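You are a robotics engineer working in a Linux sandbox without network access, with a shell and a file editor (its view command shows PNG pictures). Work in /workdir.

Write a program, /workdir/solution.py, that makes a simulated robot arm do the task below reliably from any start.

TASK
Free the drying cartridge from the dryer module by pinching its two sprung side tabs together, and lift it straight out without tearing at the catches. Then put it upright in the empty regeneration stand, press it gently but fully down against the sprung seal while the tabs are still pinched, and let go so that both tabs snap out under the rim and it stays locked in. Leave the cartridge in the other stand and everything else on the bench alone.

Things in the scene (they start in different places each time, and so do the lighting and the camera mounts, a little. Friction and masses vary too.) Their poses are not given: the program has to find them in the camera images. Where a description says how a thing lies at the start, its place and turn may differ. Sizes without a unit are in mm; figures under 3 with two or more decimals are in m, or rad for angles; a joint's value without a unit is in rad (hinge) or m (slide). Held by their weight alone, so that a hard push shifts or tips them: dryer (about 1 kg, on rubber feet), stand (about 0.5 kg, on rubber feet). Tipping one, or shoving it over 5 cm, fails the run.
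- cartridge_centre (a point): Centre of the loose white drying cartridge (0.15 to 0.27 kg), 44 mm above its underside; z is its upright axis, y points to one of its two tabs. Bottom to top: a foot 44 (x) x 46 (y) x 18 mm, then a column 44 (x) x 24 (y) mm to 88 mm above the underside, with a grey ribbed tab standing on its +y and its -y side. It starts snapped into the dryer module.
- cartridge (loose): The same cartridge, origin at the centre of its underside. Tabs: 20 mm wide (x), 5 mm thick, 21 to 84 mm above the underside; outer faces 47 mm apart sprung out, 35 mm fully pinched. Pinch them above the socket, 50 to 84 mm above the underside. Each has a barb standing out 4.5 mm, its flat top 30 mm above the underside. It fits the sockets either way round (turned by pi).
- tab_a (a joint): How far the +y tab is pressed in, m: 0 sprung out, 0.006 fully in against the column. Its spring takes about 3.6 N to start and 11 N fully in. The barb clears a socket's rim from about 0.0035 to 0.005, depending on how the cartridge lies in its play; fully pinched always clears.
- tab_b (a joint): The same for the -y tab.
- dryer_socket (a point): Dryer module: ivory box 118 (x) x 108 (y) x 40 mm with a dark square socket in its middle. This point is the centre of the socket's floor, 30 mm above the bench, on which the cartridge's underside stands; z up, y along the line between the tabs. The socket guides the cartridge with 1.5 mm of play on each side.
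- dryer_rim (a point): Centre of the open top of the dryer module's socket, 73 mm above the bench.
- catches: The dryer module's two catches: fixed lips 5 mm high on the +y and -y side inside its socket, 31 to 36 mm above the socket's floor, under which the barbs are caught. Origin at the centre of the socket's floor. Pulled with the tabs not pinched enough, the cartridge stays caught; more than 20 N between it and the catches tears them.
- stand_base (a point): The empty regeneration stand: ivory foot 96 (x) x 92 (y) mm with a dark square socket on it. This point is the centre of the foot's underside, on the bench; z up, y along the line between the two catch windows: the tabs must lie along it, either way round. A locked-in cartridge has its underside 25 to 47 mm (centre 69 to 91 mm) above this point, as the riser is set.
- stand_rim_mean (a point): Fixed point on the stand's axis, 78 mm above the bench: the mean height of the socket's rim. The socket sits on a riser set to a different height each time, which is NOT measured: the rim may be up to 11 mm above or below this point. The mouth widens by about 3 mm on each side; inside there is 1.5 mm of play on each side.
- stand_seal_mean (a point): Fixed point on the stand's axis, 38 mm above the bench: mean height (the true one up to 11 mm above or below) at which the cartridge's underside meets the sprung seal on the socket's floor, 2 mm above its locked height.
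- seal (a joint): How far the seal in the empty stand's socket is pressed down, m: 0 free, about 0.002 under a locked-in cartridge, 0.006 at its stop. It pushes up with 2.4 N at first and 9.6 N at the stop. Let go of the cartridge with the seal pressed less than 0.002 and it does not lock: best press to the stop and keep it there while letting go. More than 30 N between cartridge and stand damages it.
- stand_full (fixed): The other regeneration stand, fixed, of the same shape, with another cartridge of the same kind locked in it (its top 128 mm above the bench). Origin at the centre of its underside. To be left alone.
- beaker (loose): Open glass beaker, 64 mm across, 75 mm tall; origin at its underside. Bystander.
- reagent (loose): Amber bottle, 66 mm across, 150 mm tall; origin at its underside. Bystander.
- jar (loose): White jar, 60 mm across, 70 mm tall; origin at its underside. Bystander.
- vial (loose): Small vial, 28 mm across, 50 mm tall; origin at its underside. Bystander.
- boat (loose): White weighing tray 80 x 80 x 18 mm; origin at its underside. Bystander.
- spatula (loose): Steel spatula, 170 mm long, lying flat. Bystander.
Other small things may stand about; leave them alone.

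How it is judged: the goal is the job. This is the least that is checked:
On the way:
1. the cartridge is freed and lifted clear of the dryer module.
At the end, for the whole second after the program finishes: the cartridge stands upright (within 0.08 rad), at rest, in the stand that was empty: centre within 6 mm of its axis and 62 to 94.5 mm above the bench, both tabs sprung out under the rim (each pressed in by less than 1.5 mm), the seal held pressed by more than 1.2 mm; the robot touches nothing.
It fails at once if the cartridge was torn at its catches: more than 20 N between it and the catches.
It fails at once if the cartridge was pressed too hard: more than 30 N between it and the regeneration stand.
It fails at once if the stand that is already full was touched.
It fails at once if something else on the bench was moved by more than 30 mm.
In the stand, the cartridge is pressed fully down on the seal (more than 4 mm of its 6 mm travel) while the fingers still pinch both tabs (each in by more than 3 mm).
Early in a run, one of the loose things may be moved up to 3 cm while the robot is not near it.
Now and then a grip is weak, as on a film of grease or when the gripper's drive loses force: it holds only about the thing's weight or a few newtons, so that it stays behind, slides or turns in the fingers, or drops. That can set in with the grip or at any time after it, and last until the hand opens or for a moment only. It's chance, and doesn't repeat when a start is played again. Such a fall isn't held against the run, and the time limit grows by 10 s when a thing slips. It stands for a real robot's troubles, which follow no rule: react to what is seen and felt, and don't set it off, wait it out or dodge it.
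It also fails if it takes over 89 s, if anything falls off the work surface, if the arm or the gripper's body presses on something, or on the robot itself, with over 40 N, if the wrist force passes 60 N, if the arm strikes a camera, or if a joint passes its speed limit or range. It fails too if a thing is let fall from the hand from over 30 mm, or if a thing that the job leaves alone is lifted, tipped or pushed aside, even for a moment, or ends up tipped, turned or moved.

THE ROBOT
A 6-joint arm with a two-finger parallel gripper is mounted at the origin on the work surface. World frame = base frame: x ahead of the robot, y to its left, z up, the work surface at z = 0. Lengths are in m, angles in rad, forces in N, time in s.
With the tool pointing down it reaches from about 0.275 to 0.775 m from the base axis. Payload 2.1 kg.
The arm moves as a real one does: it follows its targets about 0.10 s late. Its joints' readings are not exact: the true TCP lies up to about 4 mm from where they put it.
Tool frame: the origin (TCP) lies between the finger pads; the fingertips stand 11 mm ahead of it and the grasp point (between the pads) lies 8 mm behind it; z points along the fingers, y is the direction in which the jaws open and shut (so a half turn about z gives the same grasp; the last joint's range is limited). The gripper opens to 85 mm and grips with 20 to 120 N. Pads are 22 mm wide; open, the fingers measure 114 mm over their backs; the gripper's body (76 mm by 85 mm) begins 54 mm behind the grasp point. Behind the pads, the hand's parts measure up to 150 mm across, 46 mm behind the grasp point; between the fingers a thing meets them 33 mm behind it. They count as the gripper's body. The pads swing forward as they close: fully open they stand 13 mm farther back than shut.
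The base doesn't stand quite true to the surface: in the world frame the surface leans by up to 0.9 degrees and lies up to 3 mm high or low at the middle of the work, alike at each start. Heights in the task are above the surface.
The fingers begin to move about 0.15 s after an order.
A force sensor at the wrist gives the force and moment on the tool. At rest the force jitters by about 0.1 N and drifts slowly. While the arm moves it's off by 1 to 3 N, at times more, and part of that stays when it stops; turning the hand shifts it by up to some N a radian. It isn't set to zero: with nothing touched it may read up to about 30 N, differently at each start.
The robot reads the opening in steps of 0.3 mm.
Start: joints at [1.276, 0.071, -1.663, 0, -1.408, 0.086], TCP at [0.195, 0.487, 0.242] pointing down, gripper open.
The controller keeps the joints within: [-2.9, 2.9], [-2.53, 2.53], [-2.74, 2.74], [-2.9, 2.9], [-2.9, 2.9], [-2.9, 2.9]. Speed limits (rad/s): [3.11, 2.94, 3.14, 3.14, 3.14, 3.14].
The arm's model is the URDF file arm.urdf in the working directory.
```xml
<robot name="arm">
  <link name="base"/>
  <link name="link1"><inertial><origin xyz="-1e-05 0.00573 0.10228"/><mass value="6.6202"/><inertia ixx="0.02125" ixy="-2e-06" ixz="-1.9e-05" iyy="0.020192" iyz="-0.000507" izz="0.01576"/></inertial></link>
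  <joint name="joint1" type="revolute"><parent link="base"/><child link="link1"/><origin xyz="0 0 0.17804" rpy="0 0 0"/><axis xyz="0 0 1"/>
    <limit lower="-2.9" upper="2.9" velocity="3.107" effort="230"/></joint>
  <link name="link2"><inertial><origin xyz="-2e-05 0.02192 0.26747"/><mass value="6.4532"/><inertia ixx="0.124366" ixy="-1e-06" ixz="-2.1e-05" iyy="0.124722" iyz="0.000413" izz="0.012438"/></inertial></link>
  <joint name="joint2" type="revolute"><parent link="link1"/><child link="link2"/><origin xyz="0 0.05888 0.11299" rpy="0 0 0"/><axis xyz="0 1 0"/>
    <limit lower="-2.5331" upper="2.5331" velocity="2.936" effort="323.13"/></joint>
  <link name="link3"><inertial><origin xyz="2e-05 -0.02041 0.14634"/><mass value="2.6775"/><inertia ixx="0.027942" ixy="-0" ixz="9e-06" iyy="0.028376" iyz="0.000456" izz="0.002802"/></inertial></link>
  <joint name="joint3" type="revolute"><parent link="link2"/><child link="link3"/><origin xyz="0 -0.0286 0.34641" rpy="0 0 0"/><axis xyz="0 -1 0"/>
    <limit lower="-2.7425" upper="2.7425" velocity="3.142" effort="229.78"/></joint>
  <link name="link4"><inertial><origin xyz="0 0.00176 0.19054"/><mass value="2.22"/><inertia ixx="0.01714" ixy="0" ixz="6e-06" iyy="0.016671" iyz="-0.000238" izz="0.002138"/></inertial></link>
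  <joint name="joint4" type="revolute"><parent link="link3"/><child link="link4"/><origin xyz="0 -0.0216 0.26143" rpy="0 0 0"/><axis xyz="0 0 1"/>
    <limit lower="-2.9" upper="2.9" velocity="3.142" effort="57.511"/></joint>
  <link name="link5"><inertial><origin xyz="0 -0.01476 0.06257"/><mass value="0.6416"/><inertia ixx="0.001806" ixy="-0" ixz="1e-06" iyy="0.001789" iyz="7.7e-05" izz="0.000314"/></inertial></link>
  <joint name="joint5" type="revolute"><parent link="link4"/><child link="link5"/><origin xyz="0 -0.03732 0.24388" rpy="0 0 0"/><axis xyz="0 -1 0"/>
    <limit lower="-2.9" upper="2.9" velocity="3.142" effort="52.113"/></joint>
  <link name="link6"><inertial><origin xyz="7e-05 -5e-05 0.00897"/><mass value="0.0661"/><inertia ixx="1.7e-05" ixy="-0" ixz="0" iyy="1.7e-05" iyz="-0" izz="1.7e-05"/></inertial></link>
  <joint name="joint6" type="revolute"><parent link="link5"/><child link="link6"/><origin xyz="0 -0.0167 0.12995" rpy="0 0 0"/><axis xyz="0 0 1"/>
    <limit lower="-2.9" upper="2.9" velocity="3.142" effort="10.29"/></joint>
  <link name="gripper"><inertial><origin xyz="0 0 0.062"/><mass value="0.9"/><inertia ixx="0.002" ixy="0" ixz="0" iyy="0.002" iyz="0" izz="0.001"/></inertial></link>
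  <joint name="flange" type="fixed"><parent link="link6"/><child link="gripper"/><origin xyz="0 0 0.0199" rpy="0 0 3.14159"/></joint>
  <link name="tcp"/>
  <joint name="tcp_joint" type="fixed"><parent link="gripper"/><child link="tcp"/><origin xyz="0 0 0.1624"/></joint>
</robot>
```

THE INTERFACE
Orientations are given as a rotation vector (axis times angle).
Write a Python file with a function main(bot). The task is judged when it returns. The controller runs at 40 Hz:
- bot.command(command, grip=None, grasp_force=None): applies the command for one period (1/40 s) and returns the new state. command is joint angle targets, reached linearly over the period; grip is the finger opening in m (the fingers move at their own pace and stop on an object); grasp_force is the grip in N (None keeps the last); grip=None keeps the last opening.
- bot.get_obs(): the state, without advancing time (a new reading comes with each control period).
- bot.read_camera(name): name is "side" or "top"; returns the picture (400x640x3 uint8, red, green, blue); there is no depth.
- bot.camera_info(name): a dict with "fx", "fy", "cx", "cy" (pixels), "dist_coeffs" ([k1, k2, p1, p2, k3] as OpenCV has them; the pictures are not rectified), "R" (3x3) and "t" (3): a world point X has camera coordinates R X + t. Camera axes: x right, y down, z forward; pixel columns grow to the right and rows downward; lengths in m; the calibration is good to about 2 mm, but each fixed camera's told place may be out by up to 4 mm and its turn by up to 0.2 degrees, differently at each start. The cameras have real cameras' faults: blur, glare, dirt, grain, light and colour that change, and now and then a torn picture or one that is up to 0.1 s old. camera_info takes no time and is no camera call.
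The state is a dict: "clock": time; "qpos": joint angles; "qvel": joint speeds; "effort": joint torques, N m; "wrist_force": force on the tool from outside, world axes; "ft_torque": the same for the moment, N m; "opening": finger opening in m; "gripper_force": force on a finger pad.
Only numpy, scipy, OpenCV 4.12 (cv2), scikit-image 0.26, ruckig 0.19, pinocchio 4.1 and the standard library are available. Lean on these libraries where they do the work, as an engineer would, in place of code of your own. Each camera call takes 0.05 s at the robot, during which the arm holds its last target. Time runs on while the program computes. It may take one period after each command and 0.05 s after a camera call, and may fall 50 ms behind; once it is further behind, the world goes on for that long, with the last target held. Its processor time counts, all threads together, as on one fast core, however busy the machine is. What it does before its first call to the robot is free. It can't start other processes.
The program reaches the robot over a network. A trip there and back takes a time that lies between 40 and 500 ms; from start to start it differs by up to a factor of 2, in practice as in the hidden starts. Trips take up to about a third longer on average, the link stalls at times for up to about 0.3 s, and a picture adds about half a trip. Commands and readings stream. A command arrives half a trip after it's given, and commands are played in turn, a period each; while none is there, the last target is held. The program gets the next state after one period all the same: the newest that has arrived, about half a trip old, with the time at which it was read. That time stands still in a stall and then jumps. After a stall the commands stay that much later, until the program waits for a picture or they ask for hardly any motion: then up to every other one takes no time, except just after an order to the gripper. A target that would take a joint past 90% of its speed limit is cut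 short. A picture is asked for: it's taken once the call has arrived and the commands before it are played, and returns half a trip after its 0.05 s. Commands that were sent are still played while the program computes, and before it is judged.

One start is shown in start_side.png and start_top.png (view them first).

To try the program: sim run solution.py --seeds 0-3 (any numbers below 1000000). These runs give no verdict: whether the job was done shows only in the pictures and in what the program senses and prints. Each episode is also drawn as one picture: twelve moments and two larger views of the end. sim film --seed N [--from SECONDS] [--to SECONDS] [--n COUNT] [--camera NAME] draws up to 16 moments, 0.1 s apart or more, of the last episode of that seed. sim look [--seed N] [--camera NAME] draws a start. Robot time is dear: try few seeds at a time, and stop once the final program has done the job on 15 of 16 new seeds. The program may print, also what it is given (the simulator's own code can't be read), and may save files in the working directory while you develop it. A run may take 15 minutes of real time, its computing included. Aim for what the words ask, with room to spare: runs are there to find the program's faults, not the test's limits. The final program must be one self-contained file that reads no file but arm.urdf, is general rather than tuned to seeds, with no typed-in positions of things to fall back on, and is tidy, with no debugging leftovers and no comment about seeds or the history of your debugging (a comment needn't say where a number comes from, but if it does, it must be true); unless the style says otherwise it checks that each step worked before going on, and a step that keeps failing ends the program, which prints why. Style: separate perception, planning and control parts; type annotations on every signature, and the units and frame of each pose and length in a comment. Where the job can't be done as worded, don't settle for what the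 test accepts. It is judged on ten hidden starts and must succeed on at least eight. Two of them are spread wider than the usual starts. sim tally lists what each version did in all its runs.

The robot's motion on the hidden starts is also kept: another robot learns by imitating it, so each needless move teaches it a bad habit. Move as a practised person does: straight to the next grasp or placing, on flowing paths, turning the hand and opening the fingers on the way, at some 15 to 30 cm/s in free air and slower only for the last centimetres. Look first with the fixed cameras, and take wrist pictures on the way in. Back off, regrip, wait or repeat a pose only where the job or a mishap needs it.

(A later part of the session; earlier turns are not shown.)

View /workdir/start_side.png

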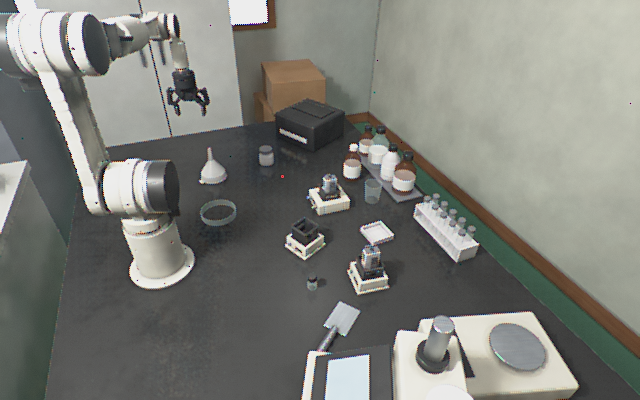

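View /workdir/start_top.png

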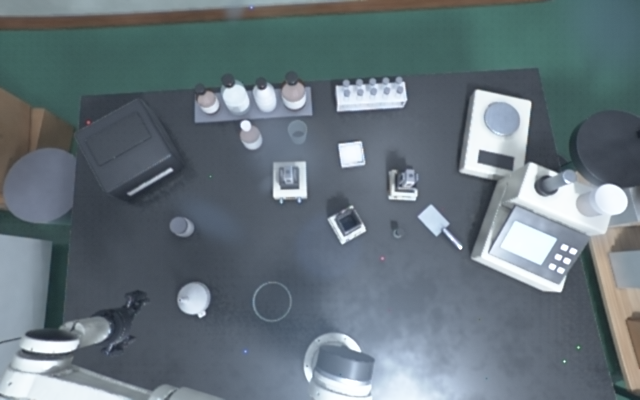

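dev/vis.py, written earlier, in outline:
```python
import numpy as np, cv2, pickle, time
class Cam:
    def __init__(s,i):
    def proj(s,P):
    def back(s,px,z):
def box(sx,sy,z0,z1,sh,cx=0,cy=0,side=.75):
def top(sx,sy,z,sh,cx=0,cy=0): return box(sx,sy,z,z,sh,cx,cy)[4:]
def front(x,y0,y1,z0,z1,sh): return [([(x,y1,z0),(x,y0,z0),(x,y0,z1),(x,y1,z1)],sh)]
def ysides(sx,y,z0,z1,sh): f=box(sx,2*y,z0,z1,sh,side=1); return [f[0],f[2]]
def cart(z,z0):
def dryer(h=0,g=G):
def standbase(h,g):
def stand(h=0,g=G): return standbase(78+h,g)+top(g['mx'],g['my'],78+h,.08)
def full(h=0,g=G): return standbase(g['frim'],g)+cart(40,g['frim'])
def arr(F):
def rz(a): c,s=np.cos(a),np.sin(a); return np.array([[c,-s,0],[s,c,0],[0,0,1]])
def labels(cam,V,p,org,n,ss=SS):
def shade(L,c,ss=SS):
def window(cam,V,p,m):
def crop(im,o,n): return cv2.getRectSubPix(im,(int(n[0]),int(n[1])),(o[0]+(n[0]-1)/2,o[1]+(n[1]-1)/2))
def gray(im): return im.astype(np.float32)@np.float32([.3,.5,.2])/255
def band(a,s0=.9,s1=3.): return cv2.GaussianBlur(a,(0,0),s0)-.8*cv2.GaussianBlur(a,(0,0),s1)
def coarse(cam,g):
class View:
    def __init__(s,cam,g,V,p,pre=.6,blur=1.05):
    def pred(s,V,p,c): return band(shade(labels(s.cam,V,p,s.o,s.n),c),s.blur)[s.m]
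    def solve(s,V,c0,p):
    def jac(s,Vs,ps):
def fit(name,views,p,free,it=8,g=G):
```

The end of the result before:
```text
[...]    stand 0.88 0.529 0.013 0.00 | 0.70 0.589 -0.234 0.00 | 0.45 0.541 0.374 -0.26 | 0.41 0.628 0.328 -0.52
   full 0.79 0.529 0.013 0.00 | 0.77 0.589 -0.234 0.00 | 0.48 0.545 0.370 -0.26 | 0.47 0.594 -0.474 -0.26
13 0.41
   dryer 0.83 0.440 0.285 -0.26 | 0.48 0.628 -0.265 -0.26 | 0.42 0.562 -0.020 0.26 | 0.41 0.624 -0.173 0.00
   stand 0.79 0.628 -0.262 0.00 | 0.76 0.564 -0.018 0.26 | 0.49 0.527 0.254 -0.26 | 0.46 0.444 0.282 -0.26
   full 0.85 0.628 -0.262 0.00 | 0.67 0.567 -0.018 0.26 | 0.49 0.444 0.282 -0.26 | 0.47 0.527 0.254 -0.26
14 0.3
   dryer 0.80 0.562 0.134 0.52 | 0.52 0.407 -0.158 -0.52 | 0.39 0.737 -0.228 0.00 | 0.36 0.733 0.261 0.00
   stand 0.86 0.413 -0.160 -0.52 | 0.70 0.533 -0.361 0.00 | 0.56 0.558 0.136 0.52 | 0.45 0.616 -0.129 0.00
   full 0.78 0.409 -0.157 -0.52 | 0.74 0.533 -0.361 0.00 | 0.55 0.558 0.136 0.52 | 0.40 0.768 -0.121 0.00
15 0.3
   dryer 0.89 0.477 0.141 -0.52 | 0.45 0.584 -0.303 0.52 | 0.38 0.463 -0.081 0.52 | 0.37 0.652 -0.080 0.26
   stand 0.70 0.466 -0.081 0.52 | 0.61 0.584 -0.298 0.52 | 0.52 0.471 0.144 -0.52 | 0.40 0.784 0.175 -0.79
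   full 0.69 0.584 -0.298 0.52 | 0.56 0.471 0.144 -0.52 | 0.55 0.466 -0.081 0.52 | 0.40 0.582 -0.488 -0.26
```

```bash
cd /workdir; cat > dev/fine.py <<'E'
import sys; sys.path.insert(0,'/workdir/dev')
from vis import *
R=pickle.load(open('/tmp/coarse.pkl','rb')); P={}
for s in range(16):
    D=load(s); views=[(c,(i[0]+i[1])/2) for c,i in D.values()]
    C=R[s]; t=time.time()
    c=C['dryer'][0]; p,vs=fit('dryer',views,[c[1],c[2],0,c[3],0],[0,1,2,3]); P[s,'dryer']=p
    print(s,'dryer',p.round(4),[round(v.r2,3) for v in vs],round(time.time()-t,2))
    res=[]
    for c in C['stand'][:2]:
        r={}
        for n in('stand','full'):
            r[n]=fit(n,views,[c[1],c[2],0,c[3],0],[0,1,2,3]+[4]*(n=='stand'))
            print('    ',n,r[n][0].round(4),[round(v.r2,3) for v in r[n][1]])
        res.append(r)
    sc=[sum(np.log(1-v.r2) for v in r['stand'][1])-sum(np.log(1-v.r2) for v in r['full'][1]) for r in res]; k=int(np.argmin(sc)); print('    ',np.round(sc,2))
    P[s,'stand']=res[k]['stand'][0]; P[s,'full']=res[1-k]['full'][0]
pickle.dump(P,open('/tmp/fine.pkl','wb'))
E
export OMP_NUM_THREADS=1 OPENBLAS_NUM_THREADS=1; python3 dev/fine.py
```

```text
0 dryer [ 0.4879  0.266  -0.0041 -0.5809  0.    ] [np.float64(0.754), np.float64(0.631)] 0.21
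     stand [ 0.6019 -0.2246 -0.0036 -0.5998  3.1829] [np.float64(0.907), np.float64(0.6)]
     full [ 0.6017 -0.2245 -0.0032 -0.5972  0.    ] [np.float64(0.897), np.float64(0.486)]
     stand [ 4.7190e-01  3.9800e-02 -3.5000e-03 -3.8760e-01  8.8785e+00] [np.float64(0.712), np.float64(0.734)]
     full [ 0.4719  0.0399 -0.0037 -0.3914  0.    ] [np.float64(0.777), np.float64(0.752)]
     [-0.35  0.33]
1 dryer [0.4345 0.3526 0.0228 0.5423 0.    ] [np.float64(0.857), np.float64(0.201)] 0.19
     stand [ 4.84500e-01 -3.02000e-02 -1.14000e-02  5.03000e-02  1.53325e+01] [np.float64(0.911), np.float64(0.508)]
     full [ 0.4852 -0.0302 -0.0129  0.0504  0.    ] [np.float64(0.902), np.float64(0.495)]
     stand [ 0.5848 -0.192  -0.0102 -0.0558 -2.1821] [np.float64(0.637), np.float64(0.673)]
     full [ 0.5773 -0.1874  0.0017 -0.0493  0.    ] [np.float64(0.883), np.float64(0.153)]
     [-0.12  0.18]
2 dryer [ 0.532   0.1385 -0.0015 -0.49    0.    ] [np.float64(0.812), np.float64(0.674)] 0.2
     stand [ 5.2150e-01 -3.5660e-01  4.2000e-03 -4.1640e-01  4.9688e+00] [np.float64(0.891), np.float64(0.627)]
     full [ 0.5218 -0.3565  0.0027 -0.4175  0.    ] [np.float64(0.877), np.float64(0.589)]
     stand [ 4.0300e-01 -1.4780e-01  7.0000e-04  1.6010e-01 -2.9684e+00] [np.float64(0.723), np.float64(0.513)]
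     full [ 0.4032 -0.1483  0.0006  0.1617  0.    ] [np.float64(0.847), np.float64(0.528)]
     [-0.22  0.62]
3 dryer [ 0.5448  0.148  -0.0067  0.0993  0.    ] [np.float64(0.771), np.float64(0.633)] 0.2
     stand [ 5.6090e-01 -2.7460e-01 -8.0000e-04  2.4400e-02  5.3062e+00] [np.float64(0.828), np.float64(0.454)]
     full [ 0.561  -0.2743 -0.002   0.0211  0.    ] [np.float64(0.817), np.float64(0.364)]
     stand [ 4.7050e-01 -9.9100e-02 -1.9000e-03  5.4880e-01 -8.3193e+00] [np.float64(0.728), np.float64(0.517)]
     full [ 0.4704 -0.099  -0.0039  0.5493  0.    ] [np.float64(0.816), np.float64(0.51)]
     [-0.21  0.38]
4 dryer [ 0.4991  0.1269 -0.0015 -0.5071  0.    ] [np.float64(0.846), np.float64(0.744)] 0.21
     stand [ 4.67700e-01 -1.00200e-01  2.00000e-04 -3.30000e-02  1.21149e+01] [np.float64(0.846), np.float64(0.823)]
     full [ 4.673e-01 -1.000e-01  4.000e-04 -3.670e-02  0.000e+00] [np.float64(0.794), np.float64(0.792)]
     stand [ 5.5140e-01 -2.9330e-01 -5.0000e-04 -1.5250e-01 -4.4859e+00] [np.float64(0.737), np.float64(0.735)]
     full [ 0.5515 -0.2932 -0.001  -0.151   0.    ] [np.float64(0.833), np.float64(0.748)]
     [-0.45  0.51]
5 dryer [ 0.4804  0.3229  0.0018 -0.2635  0.    ] [np.float64(0.818), np.float64(0.648)] 0.12
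     stand [ 0.5852 -0.3082  0.0018 -0.3188 -0.3602] [np.float64(0.926), np.float64(0.646)]
     full [ 5.854e-01 -3.083e-01  4.000e-04 -3.159e-01  0.000e+00] [np.float64(0.913), np.float64(0.578)]
     stand [ 4.5390e-01 -9.1900e-02 -4.0000e-04  4.0950e-01  1.3332e+00] [np.float64(0.722), np.float64(0.663)]
     full [ 0.4537 -0.0921 -0.0005  0.4111  0.    ] [np.float64(0.841), np.float64(0.646)]
     [-0.34  0.51]
6 dryer [ 5.795e-01  2.753e-01 -3.000e-04 -1.481e-01  0.000e+00] [np.float64(0.81), np.float64(0.684)] 0.2
     stand [ 4.9720e-01 -1.8140e-01  3.7000e-03  4.2060e-01 -6.7029e+00] [np.float64(0.859), np.float64(0.773)]
     full [ 0.4969 -0.1819  0.0041  0.4179  0.    ] [np.float64(0.85), np.float64(0.732)]
     stand [ 4.27600e-01 -2.66000e-02  2.50000e-03  3.47700e-01 -1.83895e+01] [np.float64(0.696), np.float64(0.756)]
     full [ 0.4273 -0.0264  0.0013  0.3503  0.    ] [np.float64(0.841), np.float64(0.721)]
     [-0.23  0.51]
7 dryer [ 5.394e-01  3.197e-01  2.000e-04 -3.196e-01  0.000e+00] [np.float64(0.786), np.float64(0.744)] 0.22
     stand [ 5.0530e-01 -6.5300e-02  8.0000e-04 -2.6810e-01  7.1057e+00] [np.float64(0.842), np.float64(0.658)]
     full [ 0.5045 -0.0652  0.0012 -0.2707  0.    ] [np.float64(0.806), np.float64(0.595)]
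     stand [ 5.8320e-01 -2.7400e-01  1.7000e-03  7.0700e-02 -8.1811e+00] [np.float64(0.719), np.float64(0.481)]
     full [ 5.831e-01 -2.736e-01  1.000e-04  7.060e-02  0.000e+00] [np.float64(0.829), np.float64(0.484)]
     [-0.37  0.5 ]
8 dryer [ 0.4564  0.2789 -0.009   0.3411  0.    ] [np.float64(0.801), np.float64(0.759)] 0.25
     stand [ 5.5860e-01 -2.9020e-01 -4.7000e-03 -2.9660e-01  5.4376e+00] [np.float64(0.851), np.float64(0.865)]
     full [ 0.5586 -0.2899 -0.0047 -0.2947  0.    ] [np.float64(0.806), np.float64(0.857)]
     stand [ 0.4441 -0.0662 -0.0045 -0.1025 -0.3233] [np.float64(0.737), np.float64(0.695)]
     full [ 0.4444 -0.0661 -0.007  -0.1025  0.    ] [np.float64(0.812), np.float64(0.79)]
     [-0.32  0.71]
9 dryer [ 0.6367  0.2396 -0.0045  0.3185  0.    ] [np.float64(0.653), np.float64(0.27)] 0.24
     stand [ 0.6055 -0.1796  0.0057 -0.523  -3.1701] [np.float64(0.919), np.float64(0.172)]
     full [ 0.6053 -0.1792  0.0031 -0.5202  0.    ] [np.float64(0.863), np.float64(0.125)]
     stand [ 0.4905  0.0053 -0.0027  0.3335 -0.4318] [np.float64(0.431), np.float64(0.636)]
     full [ 0.4963  0.0045 -0.0049  0.3434  0.    ] [np.float64(0.778), np.float64(0.318)]
     [-0.57  0.32]
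10 dryer [ 0.5237  0.1456  0.004  -0.4206  0.    ] [np.float64(0.796), np.float64(0.737)] 0.22
     stand [ 4.4280e-01 -8.0000e-04  4.1000e-03 -1.9620e-01  8.9372e+00] [np.float64(0.855), np.float64(0.746)]
     full [ 0.4425 -0.0008  0.0055 -0.1975  0.    ] [np.float64(0.841), np.float64(0.532)]
     stand [ 0.5618 -0.2248  0.0041  0.5275  0.2842] [np.float64(0.73), np.float64(0.692)]
     full [ 0.5616 -0.225   0.0035  0.5289  0.    ] [np.float64(0.859), np.float64(0.638)]
     [-0.71  0.49]
11 dryer [ 0.5632  0.2507  0.0033 -0.5727  0.    ] [np.float64(0.762), np.float64(0.656)] 0.18
     stand [ 0.4943 -0.0121  0.0037  0.0121 -0.9283] [np.float64(0.797), np.float64(0.846)]
     full [ 0.4955 -0.0116  0.0026  0.0126  0.    ] [np.float64(0.668), np.float64(0.843)]
     stand [ 5.88900e-01 -2.40900e-01  4.00000e-03  3.54000e-01 -1.18252e+01] [np.float64(0.527), np.float64(0.693)]
     full [ 0.5884 -0.2407  0.0029  0.36    0.    ] [np.float64(0.674), np.float64(0.645)]
     [-0.51  0.23]
12 dryer [ 0.5485  0.3718  0.0008 -0.3873  0.    ] [np.float64(0.777), np.float64(0.368)] 0.24
     stand [5.22700e-01 1.23000e-02 1.00000e-03 3.36000e-02 1.02018e+01] [np.float64(0.685), np.float64(0.821)]
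     full [0.5216 0.0125 0.0015 0.0397 0.    ] [np.float64(0.676), np.float64(0.834)]
     stand [ 5.869e-01 -2.314e-01 -1.600e-03 -4.820e-02 -9.463e+00] [np.float64(0.513), np.float64(0.656)]
     full [ 0.5872 -0.2292 -0.0021 -0.0539  0.    ] [np.float64(0.606), np.float64(0.75)]
     [0.04 0.53]
13 dryer [ 0.4414  0.2857 -0.003  -0.2898  0.    ] [np.float64(0.774), np.float64(0.523)] 0.07
     stand [ 0.6246 -0.2613 -0.0011 -0.1082 -0.7115] [np.float64(0.734), np.float64(0.558)]
     full [ 0.6251 -0.2615 -0.0017 -0.1025  0.    ] [np.float64(0.861), np.float64(0.413)]
     stand [ 5.6270e-01 -1.5700e-02 -3.8000e-03  3.7870e-01 -7.8494e+00] [np.float64(0.734), np.float64(0.674)]
     full [ 0.5646 -0.0164 -0.005   0.3778  0.    ] [np.float64(0.775), np.float64(0.487)]
     [ 0.36 -0.29]
14 dryer [ 0.5648  0.1354 -0.0082  0.4393  0.    ] [np.float64(0.716), np.float64(0.733)] 0.21
     stand [ 4.1210e-01 -1.6040e-01 -4.2000e-03 -5.2260e-01  4.2011e+00] [np.float64(0.839), np.float64(0.783)]
     full [ 0.4125 -0.16   -0.0051 -0.5205  0.    ] [np.float64(0.752), np.float64(0.766)]
     stand [ 5.331e-01 -3.593e-01 -5.500e-03  5.200e-03 -5.327e+00] [np.float64(0.555), np.float64(0.593)]
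     full [ 0.5338 -0.3586 -0.0078  0.0096  0.    ] [np.float64(0.653), np.float64(0.607)]
     [-0.51  0.28]
15 dryer [ 0.4804  0.1416 -0.006  -0.5455  0.    ] [np.float64(0.825), np.float64(0.709)] 0.2
     stand [ 4.6710e-01 -8.1600e-02 -4.1000e-03  4.0670e-01 -5.5282e+00] [np.float64(0.857), np.float64(0.75)]
     full [ 0.4656 -0.0824 -0.0018  0.4084  0.    ] [np.float64(0.781), np.float64(0.733)]
     stand [ 0.5827 -0.2982 -0.0048  0.4707  0.9191] [np.float64(0.519), np.float64(0.732)]
     full [ 0.5821 -0.2982 -0.0047  0.4669  0.    ] [np.float64(0.705), np.float64(0.762)]
     [-0.5   0.61]
```

```bash
cd /workdir; cat > dev/perview.py <<'E'
import sys; sys.path.insert(0,'/workdir/dev')
from vis import *
P=pickle.load(open('/tmp/fine.pkl','rb')); Q={}
def search(cam,g,name,p,r=7):
    V,c=arr(MOD[name](p[4])); o,n=window(cam,V,p,3)
    T=band(shade(labels(cam,V,p,o,n),c)); S=cv2.matchTemplate(band(crop(g,o-r,n+2*r)),T,cv2.TM_CCOEFF_NORMED)
    l=np.array(cv2.minMaxLoc(S)[3])-r; q=p.copy(); q[:2]=cam.back(cam.proj(np.array([*p[:2],.04]))+l,.04)[:2]; return q
for s in range(16):
    D=load(s)
    for n in MOD:
        p=P[s,n].copy(); p[2]=0;p[4]=0; line=f'{s} {n:6s}'
        for c,(cam,ims) in D.items():
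            g=(ims[0]+ims[1])/2
            q,vs=fit(n,[(cam,g)],search(cam,g,n,p),[0,1,3]+[4]*(n=='stand'),it=10); Q[s,n,c]=q
            line+=f' | {q[0]*1e3:6.1f} {q[1]*1e3:6.1f} {q[3]:6.3f} {q[4]:5.1f} r2 {vs[0].r2:.2f}'
        print(line,'  d',((Q[s,n,'side']-Q[s,n,'top'])*[1e3,1e3,0,1,1]).round(3)[[0,1,3]])
pickle.dump(Q,open('/tmp/pv.pkl','wb'))
E
cat > dev/tex.py <<'E'
import sys; sys.path.insert(0,'/workdir/dev')
from vis import *
Q=pickle.load(open('/tmp/pv.pkl','rb'))
def tex(n,c,fn,sel=lambda q:True):
    acc=[]
    a,b=np.meshgrid(np.arange(-70,70,.35),np.arange(70,-70,-.35))
    for s in range(16):
        cam,ims=load(s)[c]; q=Q[s,n,c]
        if not sel(q): continue
        g=(ims[0]+ims[1])/2
        X=np.stack(np.broadcast_arrays(*fn(a,b,q)),-1)*1e-3
        uv=cam.proj(X@rz(q[3]).T+q[:3]).astype(np.float32)
        t=cv2.remap(g,uv[...,0],uv[...,1],cv2.INTER_CUBIC); lo,hi=np.percentile(t,[2,98]); acc.append((t-lo)/(hi-lo))
    t=cv2.cvtColor((np.mean(acc,0).clip(0,1)**.8*255).astype(np.uint8),cv2.COLOR_GRAY2BGR)
    for k in range(-60,61,10):
        for j in range(-60,61,10): cv2.circle(t,(int((k+70)/.35),int((j+70)/.35)),1,(0,0,255) if k and j else (0,255,0),-1)
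    return t
rows=[[tex('dryer','top',lambda a,b,q:(b,-a,40)),tex('dryer','top',lambda a,b,q:(b,-a,118)),tex('dryer','side',lambda a,b,q:(a,-54,b+50)),tex('dryer','side',lambda a,b,q:(-59,-a,b+50),lambda q:q[3]>-.15)],
[tex('stand','top',lambda a,b,q:(b,-a,40)),tex('stand','top',lambda a,b,q:(b,-a,78+q[4])),tex('stand','side',lambda a,b,q:(a,-41,b+50)),tex('stand','side',lambda a,b,q:(-43,-a,b+50),lambda q:q[3]>-.15)],
[tex('stand','side',lambda a,b,q:(b,-a,40)),tex('stand','side',lambda a,b,q:(b,-a,78+q[4])),tex('stand','side',lambda a,b,q:(a,-32,b+78+q[4])),tex('stand','side',lambda a,b,q:(a,25,b+78+q[4]))],
[tex('full','side',lambda a,b,q:(a,-32,b+70)),tex('full','side',lambda a,b,q:(a,-12,b+70)),tex('full','side',lambda a,b,q:(-22,-a,b+70),lambda q:q[3]>-.15),tex('full','top',lambda a,b,q:(b,-a,128))]]
cv2.imwrite('/tmp/tex.png',np.vstack([np.hstack(r) for r in rows]))
E
export OMP_NUM_THREADS=1 OPENBLAS_NUM_THREADS=1; python3 dev/perview.py; python3 dev/tex.py
```

View /tmp/tex.png

```text
0 dryer  |  487.9  265.5 -0.583   0.0 r2 0.77 |  482.9  259.3 -0.583   0.0 r2 0.68   d [-5.072 -6.182  0.   ]
0 stand  |  602.0 -224.3 -0.596  -1.1 r2 0.91 |  597.2 -228.7 -0.601   2.5 r2 0.71   d [-4.826 -4.34  -0.005]
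0 full   |  473.6   39.1 -0.394   0.0 r2 0.81 |  469.7   35.1 -0.385   0.0 r2 0.76   d [-3.886 -3.984  0.009]
1 dryer  |  438.8  360.7  0.539   0.0 r2 0.83 |  439.6  341.5  0.539   0.0 r2 0.71   d [ 7.8100e-01 -1.9223e+01  1.0000e-03]
1 stand  |  481.6  -29.5  0.050  12.5 r2 0.92 |  484.3  -43.5  0.040  -1.5 r2 0.68   d [ 2.6490e+00 -1.3968e+01 -1.0000e-02]
1 full   |  577.6 -187.7 -0.046   0.0 r2 0.88 |  580.2 -200.7 -0.065   0.0 r2 0.58   d [  2.656 -12.993  -0.019]
2 dryer  |  533.2  137.9 -0.489   0.0 r2 0.81 |  529.8  136.3 -0.485   0.0 r2 0.69   d [-3.363 -1.602  0.005]
2 stand  |  523.2 -357.8 -0.410   6.4 r2 0.90 |  521.9 -354.0 -0.416   5.9 r2 0.67   d [-1.291  3.849 -0.006]
2 full   |  404.2 -149.0  0.168   0.0 r2 0.85 |  401.6 -147.8  0.128   0.0 r2 0.59   d [-2.592  1.148 -0.041]
3 dryer  |  543.5  147.3  0.098   0.0 r2 0.78 |  541.3  139.6  0.088   0.0 r2 0.63   d [-2.225 -7.738 -0.01 ]
3 stand  |  561.5 -274.2  0.034   5.1 r2 0.83 |  559.7 -275.3 -0.005   5.7 r2 0.46   d [-1.799 -1.108 -0.038]
3 full   |  470.0  -98.6  0.544   0.0 r2 0.82 |  468.2 -102.7  0.570   0.0 r2 0.51   d [-1.785 -4.088  0.027]
4 dryer  |  499.4  126.6 -0.507   0.0 r2 0.84 |  498.0  124.9 -0.502   0.0 r2 0.75   d [-1.469 -1.73   0.005]
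4 stand  |  467.5 -100.2 -0.042  13.9 r2 0.86 |  468.5 -100.0 -0.023  10.1 r2 0.82   d [0.955 0.252 0.019]
4 full   |  550.0 -292.4 -0.152   0.0 r2 0.84 |  552.0 -294.0 -0.153   0.0 r2 0.76   d [ 1.915e+00 -1.562e+00 -1.000e-03]
5 dryer  |  481.1  323.5 -0.264   0.0 r2 0.81 |  480.2  324.4 -0.256   0.0 r2 0.65   d [-0.916  0.946  0.008]
5 stand  |  585.2 -308.5 -0.321  -1.5 r2 0.93 |  587.7 -307.3 -0.321   0.1 r2 0.68   d [ 2.533  1.17  -0.   ]
5 full   |  453.0  -91.5  0.412   0.0 r2 0.85 |  454.3  -93.1  0.418   0.0 r2 0.65   d [ 1.309 -1.6    0.006]
6 dryer  |  578.8  275.4 -0.147   0.0 r2 0.82 |  582.1  274.3 -0.147   0.0 r2 0.75   d [ 3.377 -1.097 -0.   ]
6 stand  |  495.9 -180.4  0.412   7.7 r2 0.86 |  499.8 -178.0  0.415  -7.2 r2 0.78   d [3.913e+00 2.364e+00 3.000e-03]
6 full   |  426.6  -26.4  0.353   0.0 r2 0.85 |  428.9  -24.8  0.349   0.0 r2 0.74   d [ 2.365  1.649 -0.004]
7 dryer  |  541.1  319.9 -0.318   0.0 r2 0.79 |  538.3  319.5 -0.331   0.0 r2 0.75   d [-2.713 -0.448 -0.014]
7 stand  |  505.9  -65.4 -0.264  17.9 r2 0.85 |  505.3  -64.1 -0.276   6.5 r2 0.67   d [-0.587  1.256 -0.011]
7 full   |  583.8 -274.1  0.065   0.0 r2 0.84 |  581.2 -273.2  0.074   0.0 r2 0.51   d [-2.634  0.903  0.009]
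8 dryer  |  455.9  277.3  0.345   0.0 r2 0.81 |  452.5  266.4  0.336   0.0 r2 0.77   d [-3.4240e+00 -1.0883e+01 -9.0000e-03]
8 stand  |  557.9 -289.0 -0.297   4.8 r2 0.86 |  556.1 -293.5 -0.296   4.2 r2 0.87   d [-1.768e+00 -4.526e+00  1.000e-03]
8 full   |  443.9  -65.8 -0.104   0.0 r2 0.82 |  441.4  -72.9 -0.096   0.0 r2 0.80   d [-2.566 -7.079  0.008]
9 dryer  |  638.0  239.3  0.323   0.0 r2 0.68 |  624.0  234.7  0.341   0.0 r2 0.70   d [-13.979  -4.586   0.018]
9 stand  |  606.5 -180.1 -0.522   3.0 r2 0.91 |  596.8 -179.6 -0.531   5.2 r2 0.75   d [-9.709e+00  5.240e-01 -9.000e-03]
9 full   |  498.2    5.3  0.340   0.0 r2 0.82 |  488.6    3.0  0.339   0.0 r2 0.59   d [-9.658e+00 -2.363e+00 -1.000e-03]
10 dryer  |  527.2  145.6 -0.421   0.0 r2 0.79 |  524.3  150.6 -0.431   0.0 r2 0.74   d [-2.966  4.982 -0.011]
10 stand  |  444.1   -1.1 -0.191  29.0 r2 0.89 |  443.5    4.0 -0.197   7.8 r2 0.77   d [-0.574  5.135 -0.006]
10 full   |  562.4 -226.0  0.528   0.0 r2 0.86 |  563.7 -222.2  0.519   0.0 r2 0.64   d [ 1.243  3.793 -0.009]
11 dryer  |  563.1  251.6 -0.570   0.0 r2 0.77 |  567.8  254.1 -0.568   0.0 r2 0.74   d [4.681e+00 2.580e+00 1.000e-03]
11 stand  |  492.1  -11.6  0.007   6.0 r2 0.88 |  497.4   -8.7  0.016   0.5 r2 0.87   d [5.259 2.914 0.009]
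11 full   |  584.5 -238.8  0.346   0.0 r2 0.79 |  592.3 -237.7  0.353   0.0 r2 0.66   d [7.748e+00 1.095e+00 7.000e-03]
12 dryer  |  549.0  372.1 -0.386   0.0 r2 0.77 |  538.7  370.6 -0.376   0.0 r2 0.77   d [-1.0363e+01 -1.4880e+00  1.0000e-02]
12 stand  |  528.3   12.0  0.037  12.2 r2 0.84 |  521.7   14.1  0.056  -4.7 r2 0.84   d [-6.605  2.115  0.02 ]
12 full   |  589.6 -232.2 -0.053   0.0 r2 0.72 |  585.3 -230.8 -0.052   0.0 r2 0.75   d [-4.295e+00  1.370e+00  1.000e-03]
13 dryer  |  442.0  284.8 -0.285   0.0 r2 0.79 |  435.0  281.7 -0.310   0.0 r2 0.70   d [-6.95  -3.197 -0.026]
13 stand  |  565.6  -17.0  0.382  -0.6 r2 0.87 |  559.6  -18.6  0.364  -8.7 r2 0.71   d [-5.999 -1.617 -0.017]
13 full   |  625.9 -261.7 -0.101   0.0 r2 0.87 |  619.9 -263.7 -0.115   0.0 r2 0.58   d [-5.972 -1.965 -0.014]
14 dryer  |  561.5  134.4  0.429   0.0 r2 0.74 |  560.5  124.8  0.441   0.0 r2 0.73   d [-0.982 -9.579  0.011]
14 stand  |  411.4 -159.8 -0.525  -7.8 r2 0.85 |  411.5 -164.7 -0.527   5.2 r2 0.79   d [ 1.160e-01 -4.904e+00 -3.000e-03]
14 full   |  532.6 -356.1  0.002   0.0 r2 0.66 |  529.9 -363.4  0.016   0.0 r2 0.61   d [-2.742 -7.358  0.014]
15 dryer  |  479.3  141.1 -0.544   0.0 r2 0.83 |  476.1  134.7 -0.555   0.0 r2 0.74   d [-3.232 -6.481 -0.011]
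15 stand  |  468.1  -82.2  0.415 -11.8 r2 0.88 |  464.6  -85.0  0.407  -6.6 r2 0.76   d [-3.524 -2.845 -0.007]
15 full   |  580.4 -296.2  0.479   0.0 r2 0.71 |  579.8 -301.5  0.467   0.0 r2 0.76   d [-0.526 -5.295 -0.012]
```

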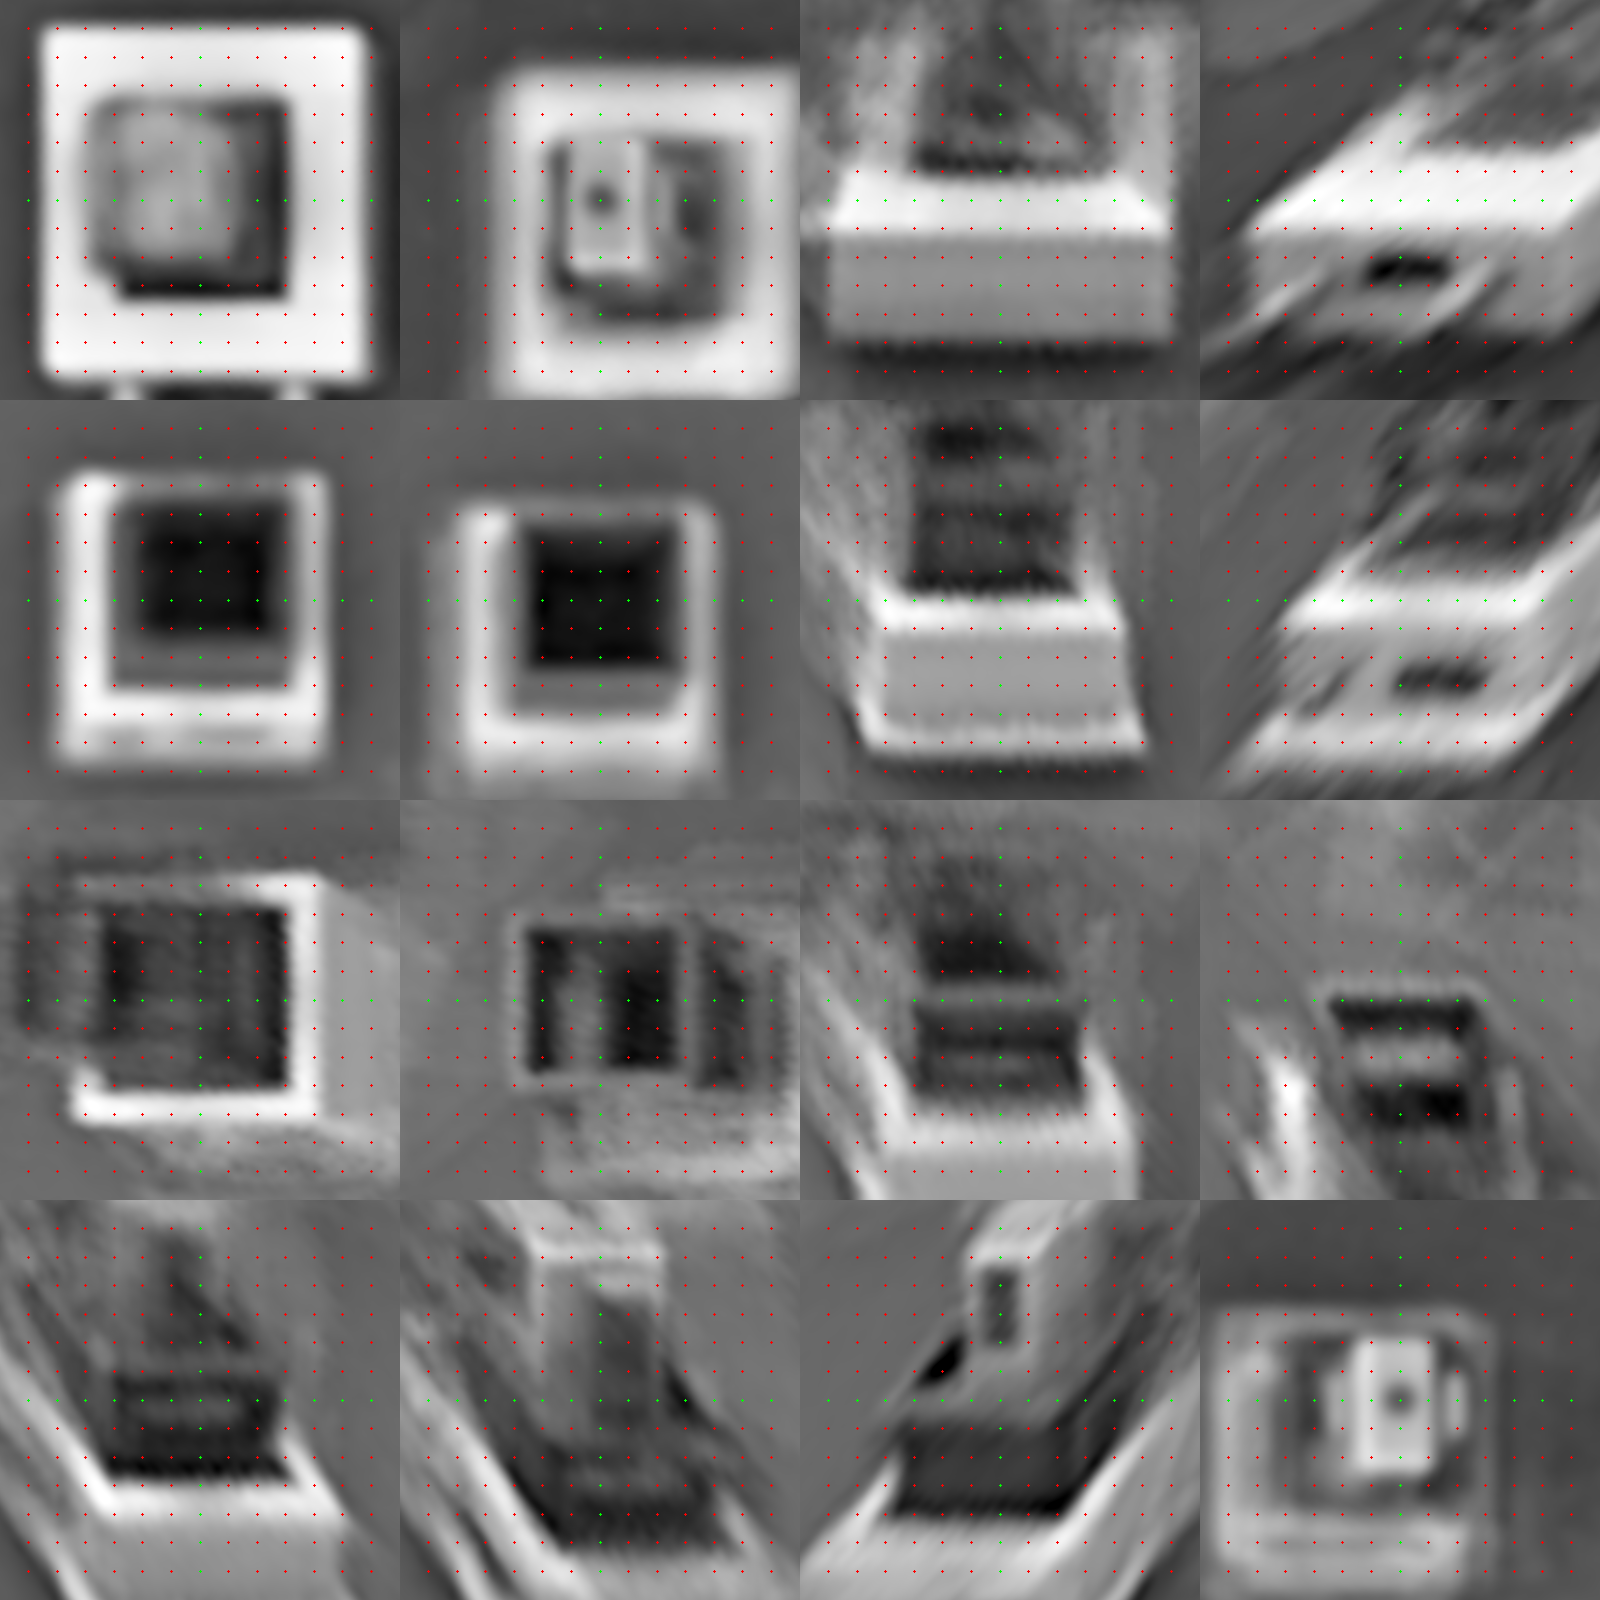

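```bash
cd /workdir; python3 - <<'E'
s=open('dev/vis.py').read()
a=s.index("G=dict("); b=s.index("MOD=dict")
s=s[:a]+'''G=dict(dsx=66,dsy=61,dz0=2,dz1=40,dx=118,dy=108,pz0=2,pz=7,px=96,py=92,cx=84,cy=82,cz=40,sx=62,sy=62,mx=52,my=54,ly0=-28,ly1=2,lz0=17,lz1=26,wx=44,w0=22,w1=12,drim=73,frim=82,
 dl=14,dl0=22,dl1=31,py_=29,pzc=17,pl=18,iw0=24,iw1=12,iwx=44,tz=73)
import os
if os.path.exists('/tmp/G.pkl'): G.update(pickle.load(open('/tmp/G.pkl','rb')))
def inner(F): return [(v[::-1],s) for v,s in F]
def ring(sx,sy,mx,my,z,sh):
    o=top(sx,sy,z,0)[0][0]; i=top(mx,my,z,0)[0][0]
    return [([o[k],o[(k+1)%4],i[(k+1)%4],i[k]],sh) for k in range(4)]
def cart(z,z0):
    return box(20,5,z0,z+84,.45,cy=21)+box(44,24,z0,z+88,.7)+top(9,9,z+89,.35)+front(-22,-5,5,z+58,z+82,.25)+box(20,5,z0,z+84,.45,cy=-21)
def dryer(h=0,g=G):
    F=box(g['dx'],g['dy'],g['dz0'],g['dz1'],1)+front(-g['dx']/2,-g['dl'],g['dl'],g['dl0'],g['dl1'],.2)
    for s in(1,-1): F+=box(g['pl'],9,g['pzc']-4,g['pzc']+4,.7,cx=-59-g['pl']/2,cy=s*g['py_'])
    return F+box(g['dsx'],g['dsy'],g['dz1'],g['drim'],.25,side=.6)+cart(30,g['tz'])
def base(g): return box(g['px'],g['py'],g['pz0'],g['pz'],1)+box(g['cx'],g['cy'],g['pz'],g['cz'],1)+front(-g['cx']/2,g['ly0'],g['ly1'],g['lz0'],g['lz1'],.2)
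def stand(h=0,g=G):
    h=78+h
    return (base(g)+top(g['mx'],g['my'],h,.08)+inner(box(g['mx'],g['my'],h-26,h,.12,side=1)[:4])+inner(ysides(g['iwx'],g['my']/2,h-g['iw0'],h-g['iw1'],.3))
      +box(g['sx'],g['sy'],g['cz'],h,.25,side=.6)[:4]+ysides(g['wx'],g['sy']/2,h-g['w0'],h-g['w1'],.15)+ring(g['sx'],g['sy'],g['mx'],g['my'],h,.28))
def full(h=0,g=G): return base(g)+box(g['sx'],g['sy'],g['cz'],g['frim'],.25,side=.6)+cart(40,g['frim'])
'''+s[b:]
open('dev/vis.py','w').write(s)
E
cat > dev/geom.py <<'E'
import sys; sys.path.insert(0,'/workdir/dev')
from vis import *
from multiprocessing import Pool
Q=pickle.load(open('/tmp/pv.pkl','rb'))
keys=[k for k in G if k not in('drim','tz','dx','dy','px','py','dz1','frim')]
def job(a):
    s,g,Q=a; D=load(s); H=np.zeros((len(keys),)*2); b=np.zeros(len(keys)); o={}; r2=[]
    for n in MOD:
        for c,(cam,ims) in D.items():
            free=[0,1,3]+[4]*(n=='stand' and c=='side'); p=Q[s,n,c].copy()
            if n=='stand': p[4]=Q[s,n,'side'][4]
            p,(v,)=fit(n,[(cam,(ims[0]+ims[1])/2)],p,free,it=3,g=g); o[s,n,c]=p
            M=MOD[n]; V,c0=arr(M(p[4],g)); v.solve(V,c0,p); r2.append(v.r2)
            Vs=[(V,V) if k<4 else (arr(M(p[4]-2,g))[0],arr(M(p[4]+2,g))[0]) for k in free]
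            ps=[(p-np.eye(5)[k]*STEP,p+np.eye(5)[k]*STEP) for k in free]
            for k in keys:
                Vs.append(tuple(arr(M(p[4],{**g,k:g[k]+d}))[0] for d in(-1.5,1.5))); ps.append((p,p))
            J=v.jac(Vs,ps); Jw=J*v.w[:,None]/v.sg**2; h=J.T@Jw; bb=Jw.T@v.r; f=len(free)
            S=h[f:,:f]@np.linalg.inv(h[:f,:f]); H+=h[f:,f:]-S@h[:f,f:]; b+=bb[f:]-S@bb[:f]
    return H,b,o,r2
g=dict(G)
with Pool(4) as P:
  for it in range(10):
    R=P.map(job,[(s,g,Q) for s in range(16)])
    d=np.linalg.solve(sum(r[0] for r in R)+20*np.eye(len(keys)),sum(r[1] for r in R))
    for r in R: Q.update(r[2])
    for k,x in zip(keys,d): g[k]+=1.5*np.clip(1.3*x,-1,1)
    print(np.mean([r[3] for r in R],0).round(3))
print({k:round(float(v),1) for k,v in g.items()})
pickle.dump(g,open('/tmp/G.pkl','wb')); pickle.dump(Q,open('/tmp/pv.pkl','wb'))
E
export OMP_NUM_THREADS=1 OPENBLAS_NUM_THREADS=1; time python3 dev/geom.py; python3 dev/perview.py
```

```text
[0.878 0.772 0.889 0.808 0.821 0.676]
[0.88  0.782 0.898 0.823 0.826 0.688]
[0.881 0.787 0.9   0.828 0.828 0.698]
[0.88  0.789 0.901 0.828 0.829 0.706]
[0.881 0.788 0.901 0.829 0.83  0.709]
[0.88  0.789 0.901 0.829 0.831 0.711]
[0.881 0.789 0.901 0.829 0.83  0.711]
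[0.881 0.789 0.901 0.829 0.831 0.713]
[0.881 0.789 0.9   0.829 0.831 0.712]
[0.881 0.79  0.9   0.829 0.832 0.715]
{'dsx': 66.8, 'dsy': 61.8, 'dz0': 4.2, 'dz1': 40.0, 'dx': 118.0, 'dy': 108.0, 'pz0': 5.2, 'pz': 10.1, 'px': 96.0, 'py': 92.0, 'cx': 84.6, 'cy': 83.8, 'cz': 46.2, 'sx': 63.6, 'sy': 64.3, 'mx': 51.4, 'my': 54.2, 'ly0': -26.6, 'ly1': 1.6, 'lz0': 23.1, 'lz1': 28.8, 'wx': 42.4, 'w0': 25.1, 'w1': 20.2, 'drim': 73.0, 'frim': 82.0, 'dl': 14.1, 'dl0': 22.0, 'dl1': 26.8, 'py_': 30.0, 'pzc': 21.6, 'pl': 18.5, 'iw0': 28.0, 'iw1': 16.6, 'iwx': 45.4, 'tz': 73.0}
0 dryer  |  488.2  265.5 -0.578   0.0 r2 0.86 |  483.5  258.8 -0.576   0.0 r2 0.73   d [-4.678e+00 -6.728e+00  2.000e-03]
0 stand  |  600.9 -223.6 -0.599   4.5 r2 0.94 |  594.3 -232.9 -0.596   5.1 r2 0.79   d [-6.559e+00 -9.334e+00  3.000e-03]
0 full   |  473.0   38.7 -0.396   0.0 r2 0.83 |  467.2   28.5 -0.384   0.0 r2 0.81   d [ -5.849 -10.179   0.012]
1 dryer  |  438.8  360.6  0.538   0.0 r2 0.92 |  441.2  342.2  0.537   0.0 r2 0.75   d [ 2.4270e+00 -1.8388e+01 -1.0000e-03]
1 stand  |  481.0  -28.9  0.051   8.3 r2 0.93 |  481.9  -48.7  0.039   2.7 r2 0.81   d [ 9.610e-01 -1.976e+01 -1.200e-02]
1 full   |  576.9 -186.3 -0.046   0.0 r2 0.91 |  577.4 -205.1 -0.065   0.0 r2 0.65   d [  0.544 -18.77   -0.019]
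2 dryer  |  532.4  138.0 -0.491   0.0 r2 0.90 |  530.5  136.4 -0.494   0.0 r2 0.72   d [-1.963 -1.593 -0.003]
2 stand  |  522.3 -356.3 -0.409   6.9 r2 0.91 |  520.2 -357.3 -0.422  -4.9 r2 0.77   d [-2.135 -1.017 -0.013]
2 full   |  403.5 -147.6  0.166   0.0 r2 0.87 |  400.0 -151.3  0.152   0.0 r2 0.61   d [-3.464 -3.709 -0.014]
3 dryer  |  544.2  147.4  0.097   0.0 r2 0.85 |  541.5  139.1  0.086   0.0 r2 0.67   d [-2.764 -8.317 -0.01 ]
3 stand  |  560.4 -273.0  0.028  10.7 r2 0.86 |  557.2 -279.4  0.006  -2.0 r2 0.61   d [-3.233 -6.377 -0.022]
3 full   |  468.9  -98.1  0.546   0.0 r2 0.85 |  465.8 -106.9  0.561   0.0 r2 0.58   d [-3.183 -8.777  0.015]
4 dryer  |  498.5  126.9 -0.508   0.0 r2 0.93 |  498.2  123.2 -0.498   0.0 r2 0.82   d [-0.225 -3.74   0.009]
4 stand  |  467.2  -99.2 -0.037  15.2 r2 0.93 |  466.6 -104.5 -0.029  -0.8 r2 0.86   d [-0.573 -5.299  0.009]
4 full   |  549.2 -291.7 -0.157   0.0 r2 0.87 |  549.6 -297.6 -0.157   0.0 r2 0.81   d [ 0.34  -5.957  0.   ]
5 dryer  |  481.2  323.1 -0.264   0.0 r2 0.86 |  479.6  323.3 -0.264   0.0 r2 0.72   d [-1.559  0.195  0.   ]
5 stand  |  583.8 -307.1 -0.319   4.6 r2 0.95 |  584.7 -311.2 -0.322   4.8 r2 0.85   d [ 8.950e-01 -4.053e+00 -2.000e-03]
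5 full   |  452.2  -90.8  0.410   0.0 r2 0.87 |  451.9  -97.8  0.416   0.0 r2 0.72   d [-3.840e-01 -6.976e+00  6.000e-03]
6 dryer  |  578.2  275.3 -0.145   0.0 r2 0.92 |  581.1  273.7 -0.150   0.0 r2 0.84   d [ 2.849 -1.588 -0.005]
6 stand  |  495.3 -180.3  0.413   3.2 r2 0.90 |  496.4 -183.0  0.423  -1.5 r2 0.84   d [ 1.158 -2.717  0.01 ]
6 full   |  426.2  -26.3  0.352   0.0 r2 0.87 |  427.1  -30.6  0.341   0.0 r2 0.79   d [ 0.883 -4.291 -0.011]
7 dryer  |  540.6  319.8 -0.325   0.0 r2 0.83 |  538.3  319.3 -0.332   0.0 r2 0.83   d [-2.364 -0.465 -0.007]
7 stand  |  505.9  -65.1 -0.264   4.4 r2 0.85 |  502.3  -70.0 -0.262  -1.4 r2 0.72   d [-3.643e+00 -4.885e+00  2.000e-03]
7 full   |  582.8 -273.1  0.063   0.0 r2 0.84 |  578.6 -276.5  0.079   0.0 r2 0.60   d [-4.186 -3.4    0.016]
8 dryer  |  455.8  276.8  0.344   0.0 r2 0.90 |  453.0  265.5  0.351   0.0 r2 0.85   d [-2.7910e+00 -1.1325e+01  7.0000e-03]
8 stand  |  557.3 -287.9 -0.298   5.6 r2 0.89 |  554.0 -296.9 -0.296   6.7 r2 0.91   d [-3.292e+00 -8.998e+00  2.000e-03]
8 full   |  443.6  -65.4 -0.100   0.0 r2 0.86 |  439.9  -77.0 -0.099   0.0 r2 0.80   d [-3.6790e+00 -1.1566e+01  1.0000e-03]
9 dryer  |  639.4  239.1  0.326   0.0 r2 0.80 |  625.3  234.5  0.333   0.0 r2 0.73   d [-1.4022e+01 -4.6620e+00  7.0000e-03]
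9 stand  |  605.4 -178.7 -0.522   7.6 r2 0.93 |  593.8 -184.3 -0.531  -5.2 r2 0.83   d [-1.1588e+01 -5.6000e+00 -9.0000e-03]
9 full   |  497.2    5.3  0.346   0.0 r2 0.83 |  486.0   -2.2  0.341   0.0 r2 0.68   d [-1.1219e+01 -7.4510e+00 -4.0000e-03]
10 dryer  |  526.1  146.0 -0.418   0.0 r2 0.89 |  524.7  150.4 -0.424   0.0 r2 0.81   d [-1.426  4.432 -0.006]
10 stand  |  444.0   -0.9 -0.189  14.9 r2 0.90 |  441.8   -1.2 -0.200  -3.1 r2 0.80   d [-2.176 -0.297 -0.011]
10 full   |  561.6 -225.1  0.527   0.0 r2 0.88 |  560.3 -226.0  0.524   0.0 r2 0.74   d [-1.257 -0.854 -0.003]
11 dryer  |  562.9  250.9 -0.562   0.0 r2 0.87 |  567.4  250.9 -0.572   0.0 r2 0.84   d [ 4.479 -0.006 -0.01 ]
11 stand  |  491.6  -12.3 -0.000  10.6 r2 0.89 |  494.9  -14.2  0.018   5.1 r2 0.91   d [ 3.355 -1.832  0.018]
11 full   |  584.0 -238.9  0.346   0.0 r2 0.79 |  588.4 -242.0  0.353   0.0 r2 0.76   d [ 4.444 -3.096  0.007]
12 dryer  |  548.2  371.8 -0.382   0.0 r2 0.88 |  538.0  367.9 -0.373   0.0 r2 0.85   d [-1.0205e+01 -3.9040e+00  9.0000e-03]
12 stand  |  527.6   11.3  0.035   7.6 r2 0.87 |  519.2    7.3  0.047  -1.7 r2 0.87   d [-8.392 -4.07   0.012]
12 full   |  588.6 -231.6 -0.062   0.0 r2 0.74 |  582.5 -235.3 -0.047   0.0 r2 0.74   d [-6.127 -3.732  0.015]
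13 dryer  |  441.2  285.0 -0.290   0.0 r2 0.88 |  435.5  281.0 -0.294   0.0 r2 0.80   d [-5.711e+00 -4.027e+00 -4.000e-03]
13 stand  |  564.5  -16.2  0.378   0.2 r2 0.90 |  556.5  -24.2  0.374  -3.6 r2 0.80   d [-8.042e+00 -8.027e+00 -4.000e-03]
13 full   |  624.6 -260.6 -0.098   0.0 r2 0.89 |  616.7 -267.7 -0.114   0.0 r2 0.65   d [-7.951 -7.158 -0.016]
14 dryer  |  562.3  134.6  0.446   0.0 r2 0.88 |  561.0  124.1  0.439   0.0 r2 0.83   d [-1.2630e+00 -1.0571e+01 -7.0000e-03]
14 stand  |  411.4 -158.5 -0.520  -2.7 r2 0.87 |  409.2 -168.8 -0.517  -3.6 r2 0.84   d [-2.1580e+00 -1.0293e+01  3.0000e-03]
14 full   |  532.0 -356.0  0.015   0.0 r2 0.70 |  528.0 -366.4  0.016   0.0 r2 0.65   d [-4.0330e+00 -1.0403e+01  1.0000e-03]
15 dryer  |  478.6  141.3 -0.543   0.0 r2 0.92 |  476.2  133.2 -0.555   0.0 r2 0.82   d [-2.398 -8.113 -0.011]
15 stand  |  466.5  -81.3  0.416 -10.6 r2 0.90 |  462.0  -90.2  0.417  -0.3 r2 0.86   d [-4.418e+00 -8.820e+00  1.000e-03]
15 full   |  579.5 -294.9  0.487   0.0 r2 0.68 |  576.9 -305.1  0.472   0.0 r2 0.82   d [ -2.651 -10.135  -0.015]

real	0m24.679s
user	1m25.586s
sys	0m1.341s
```

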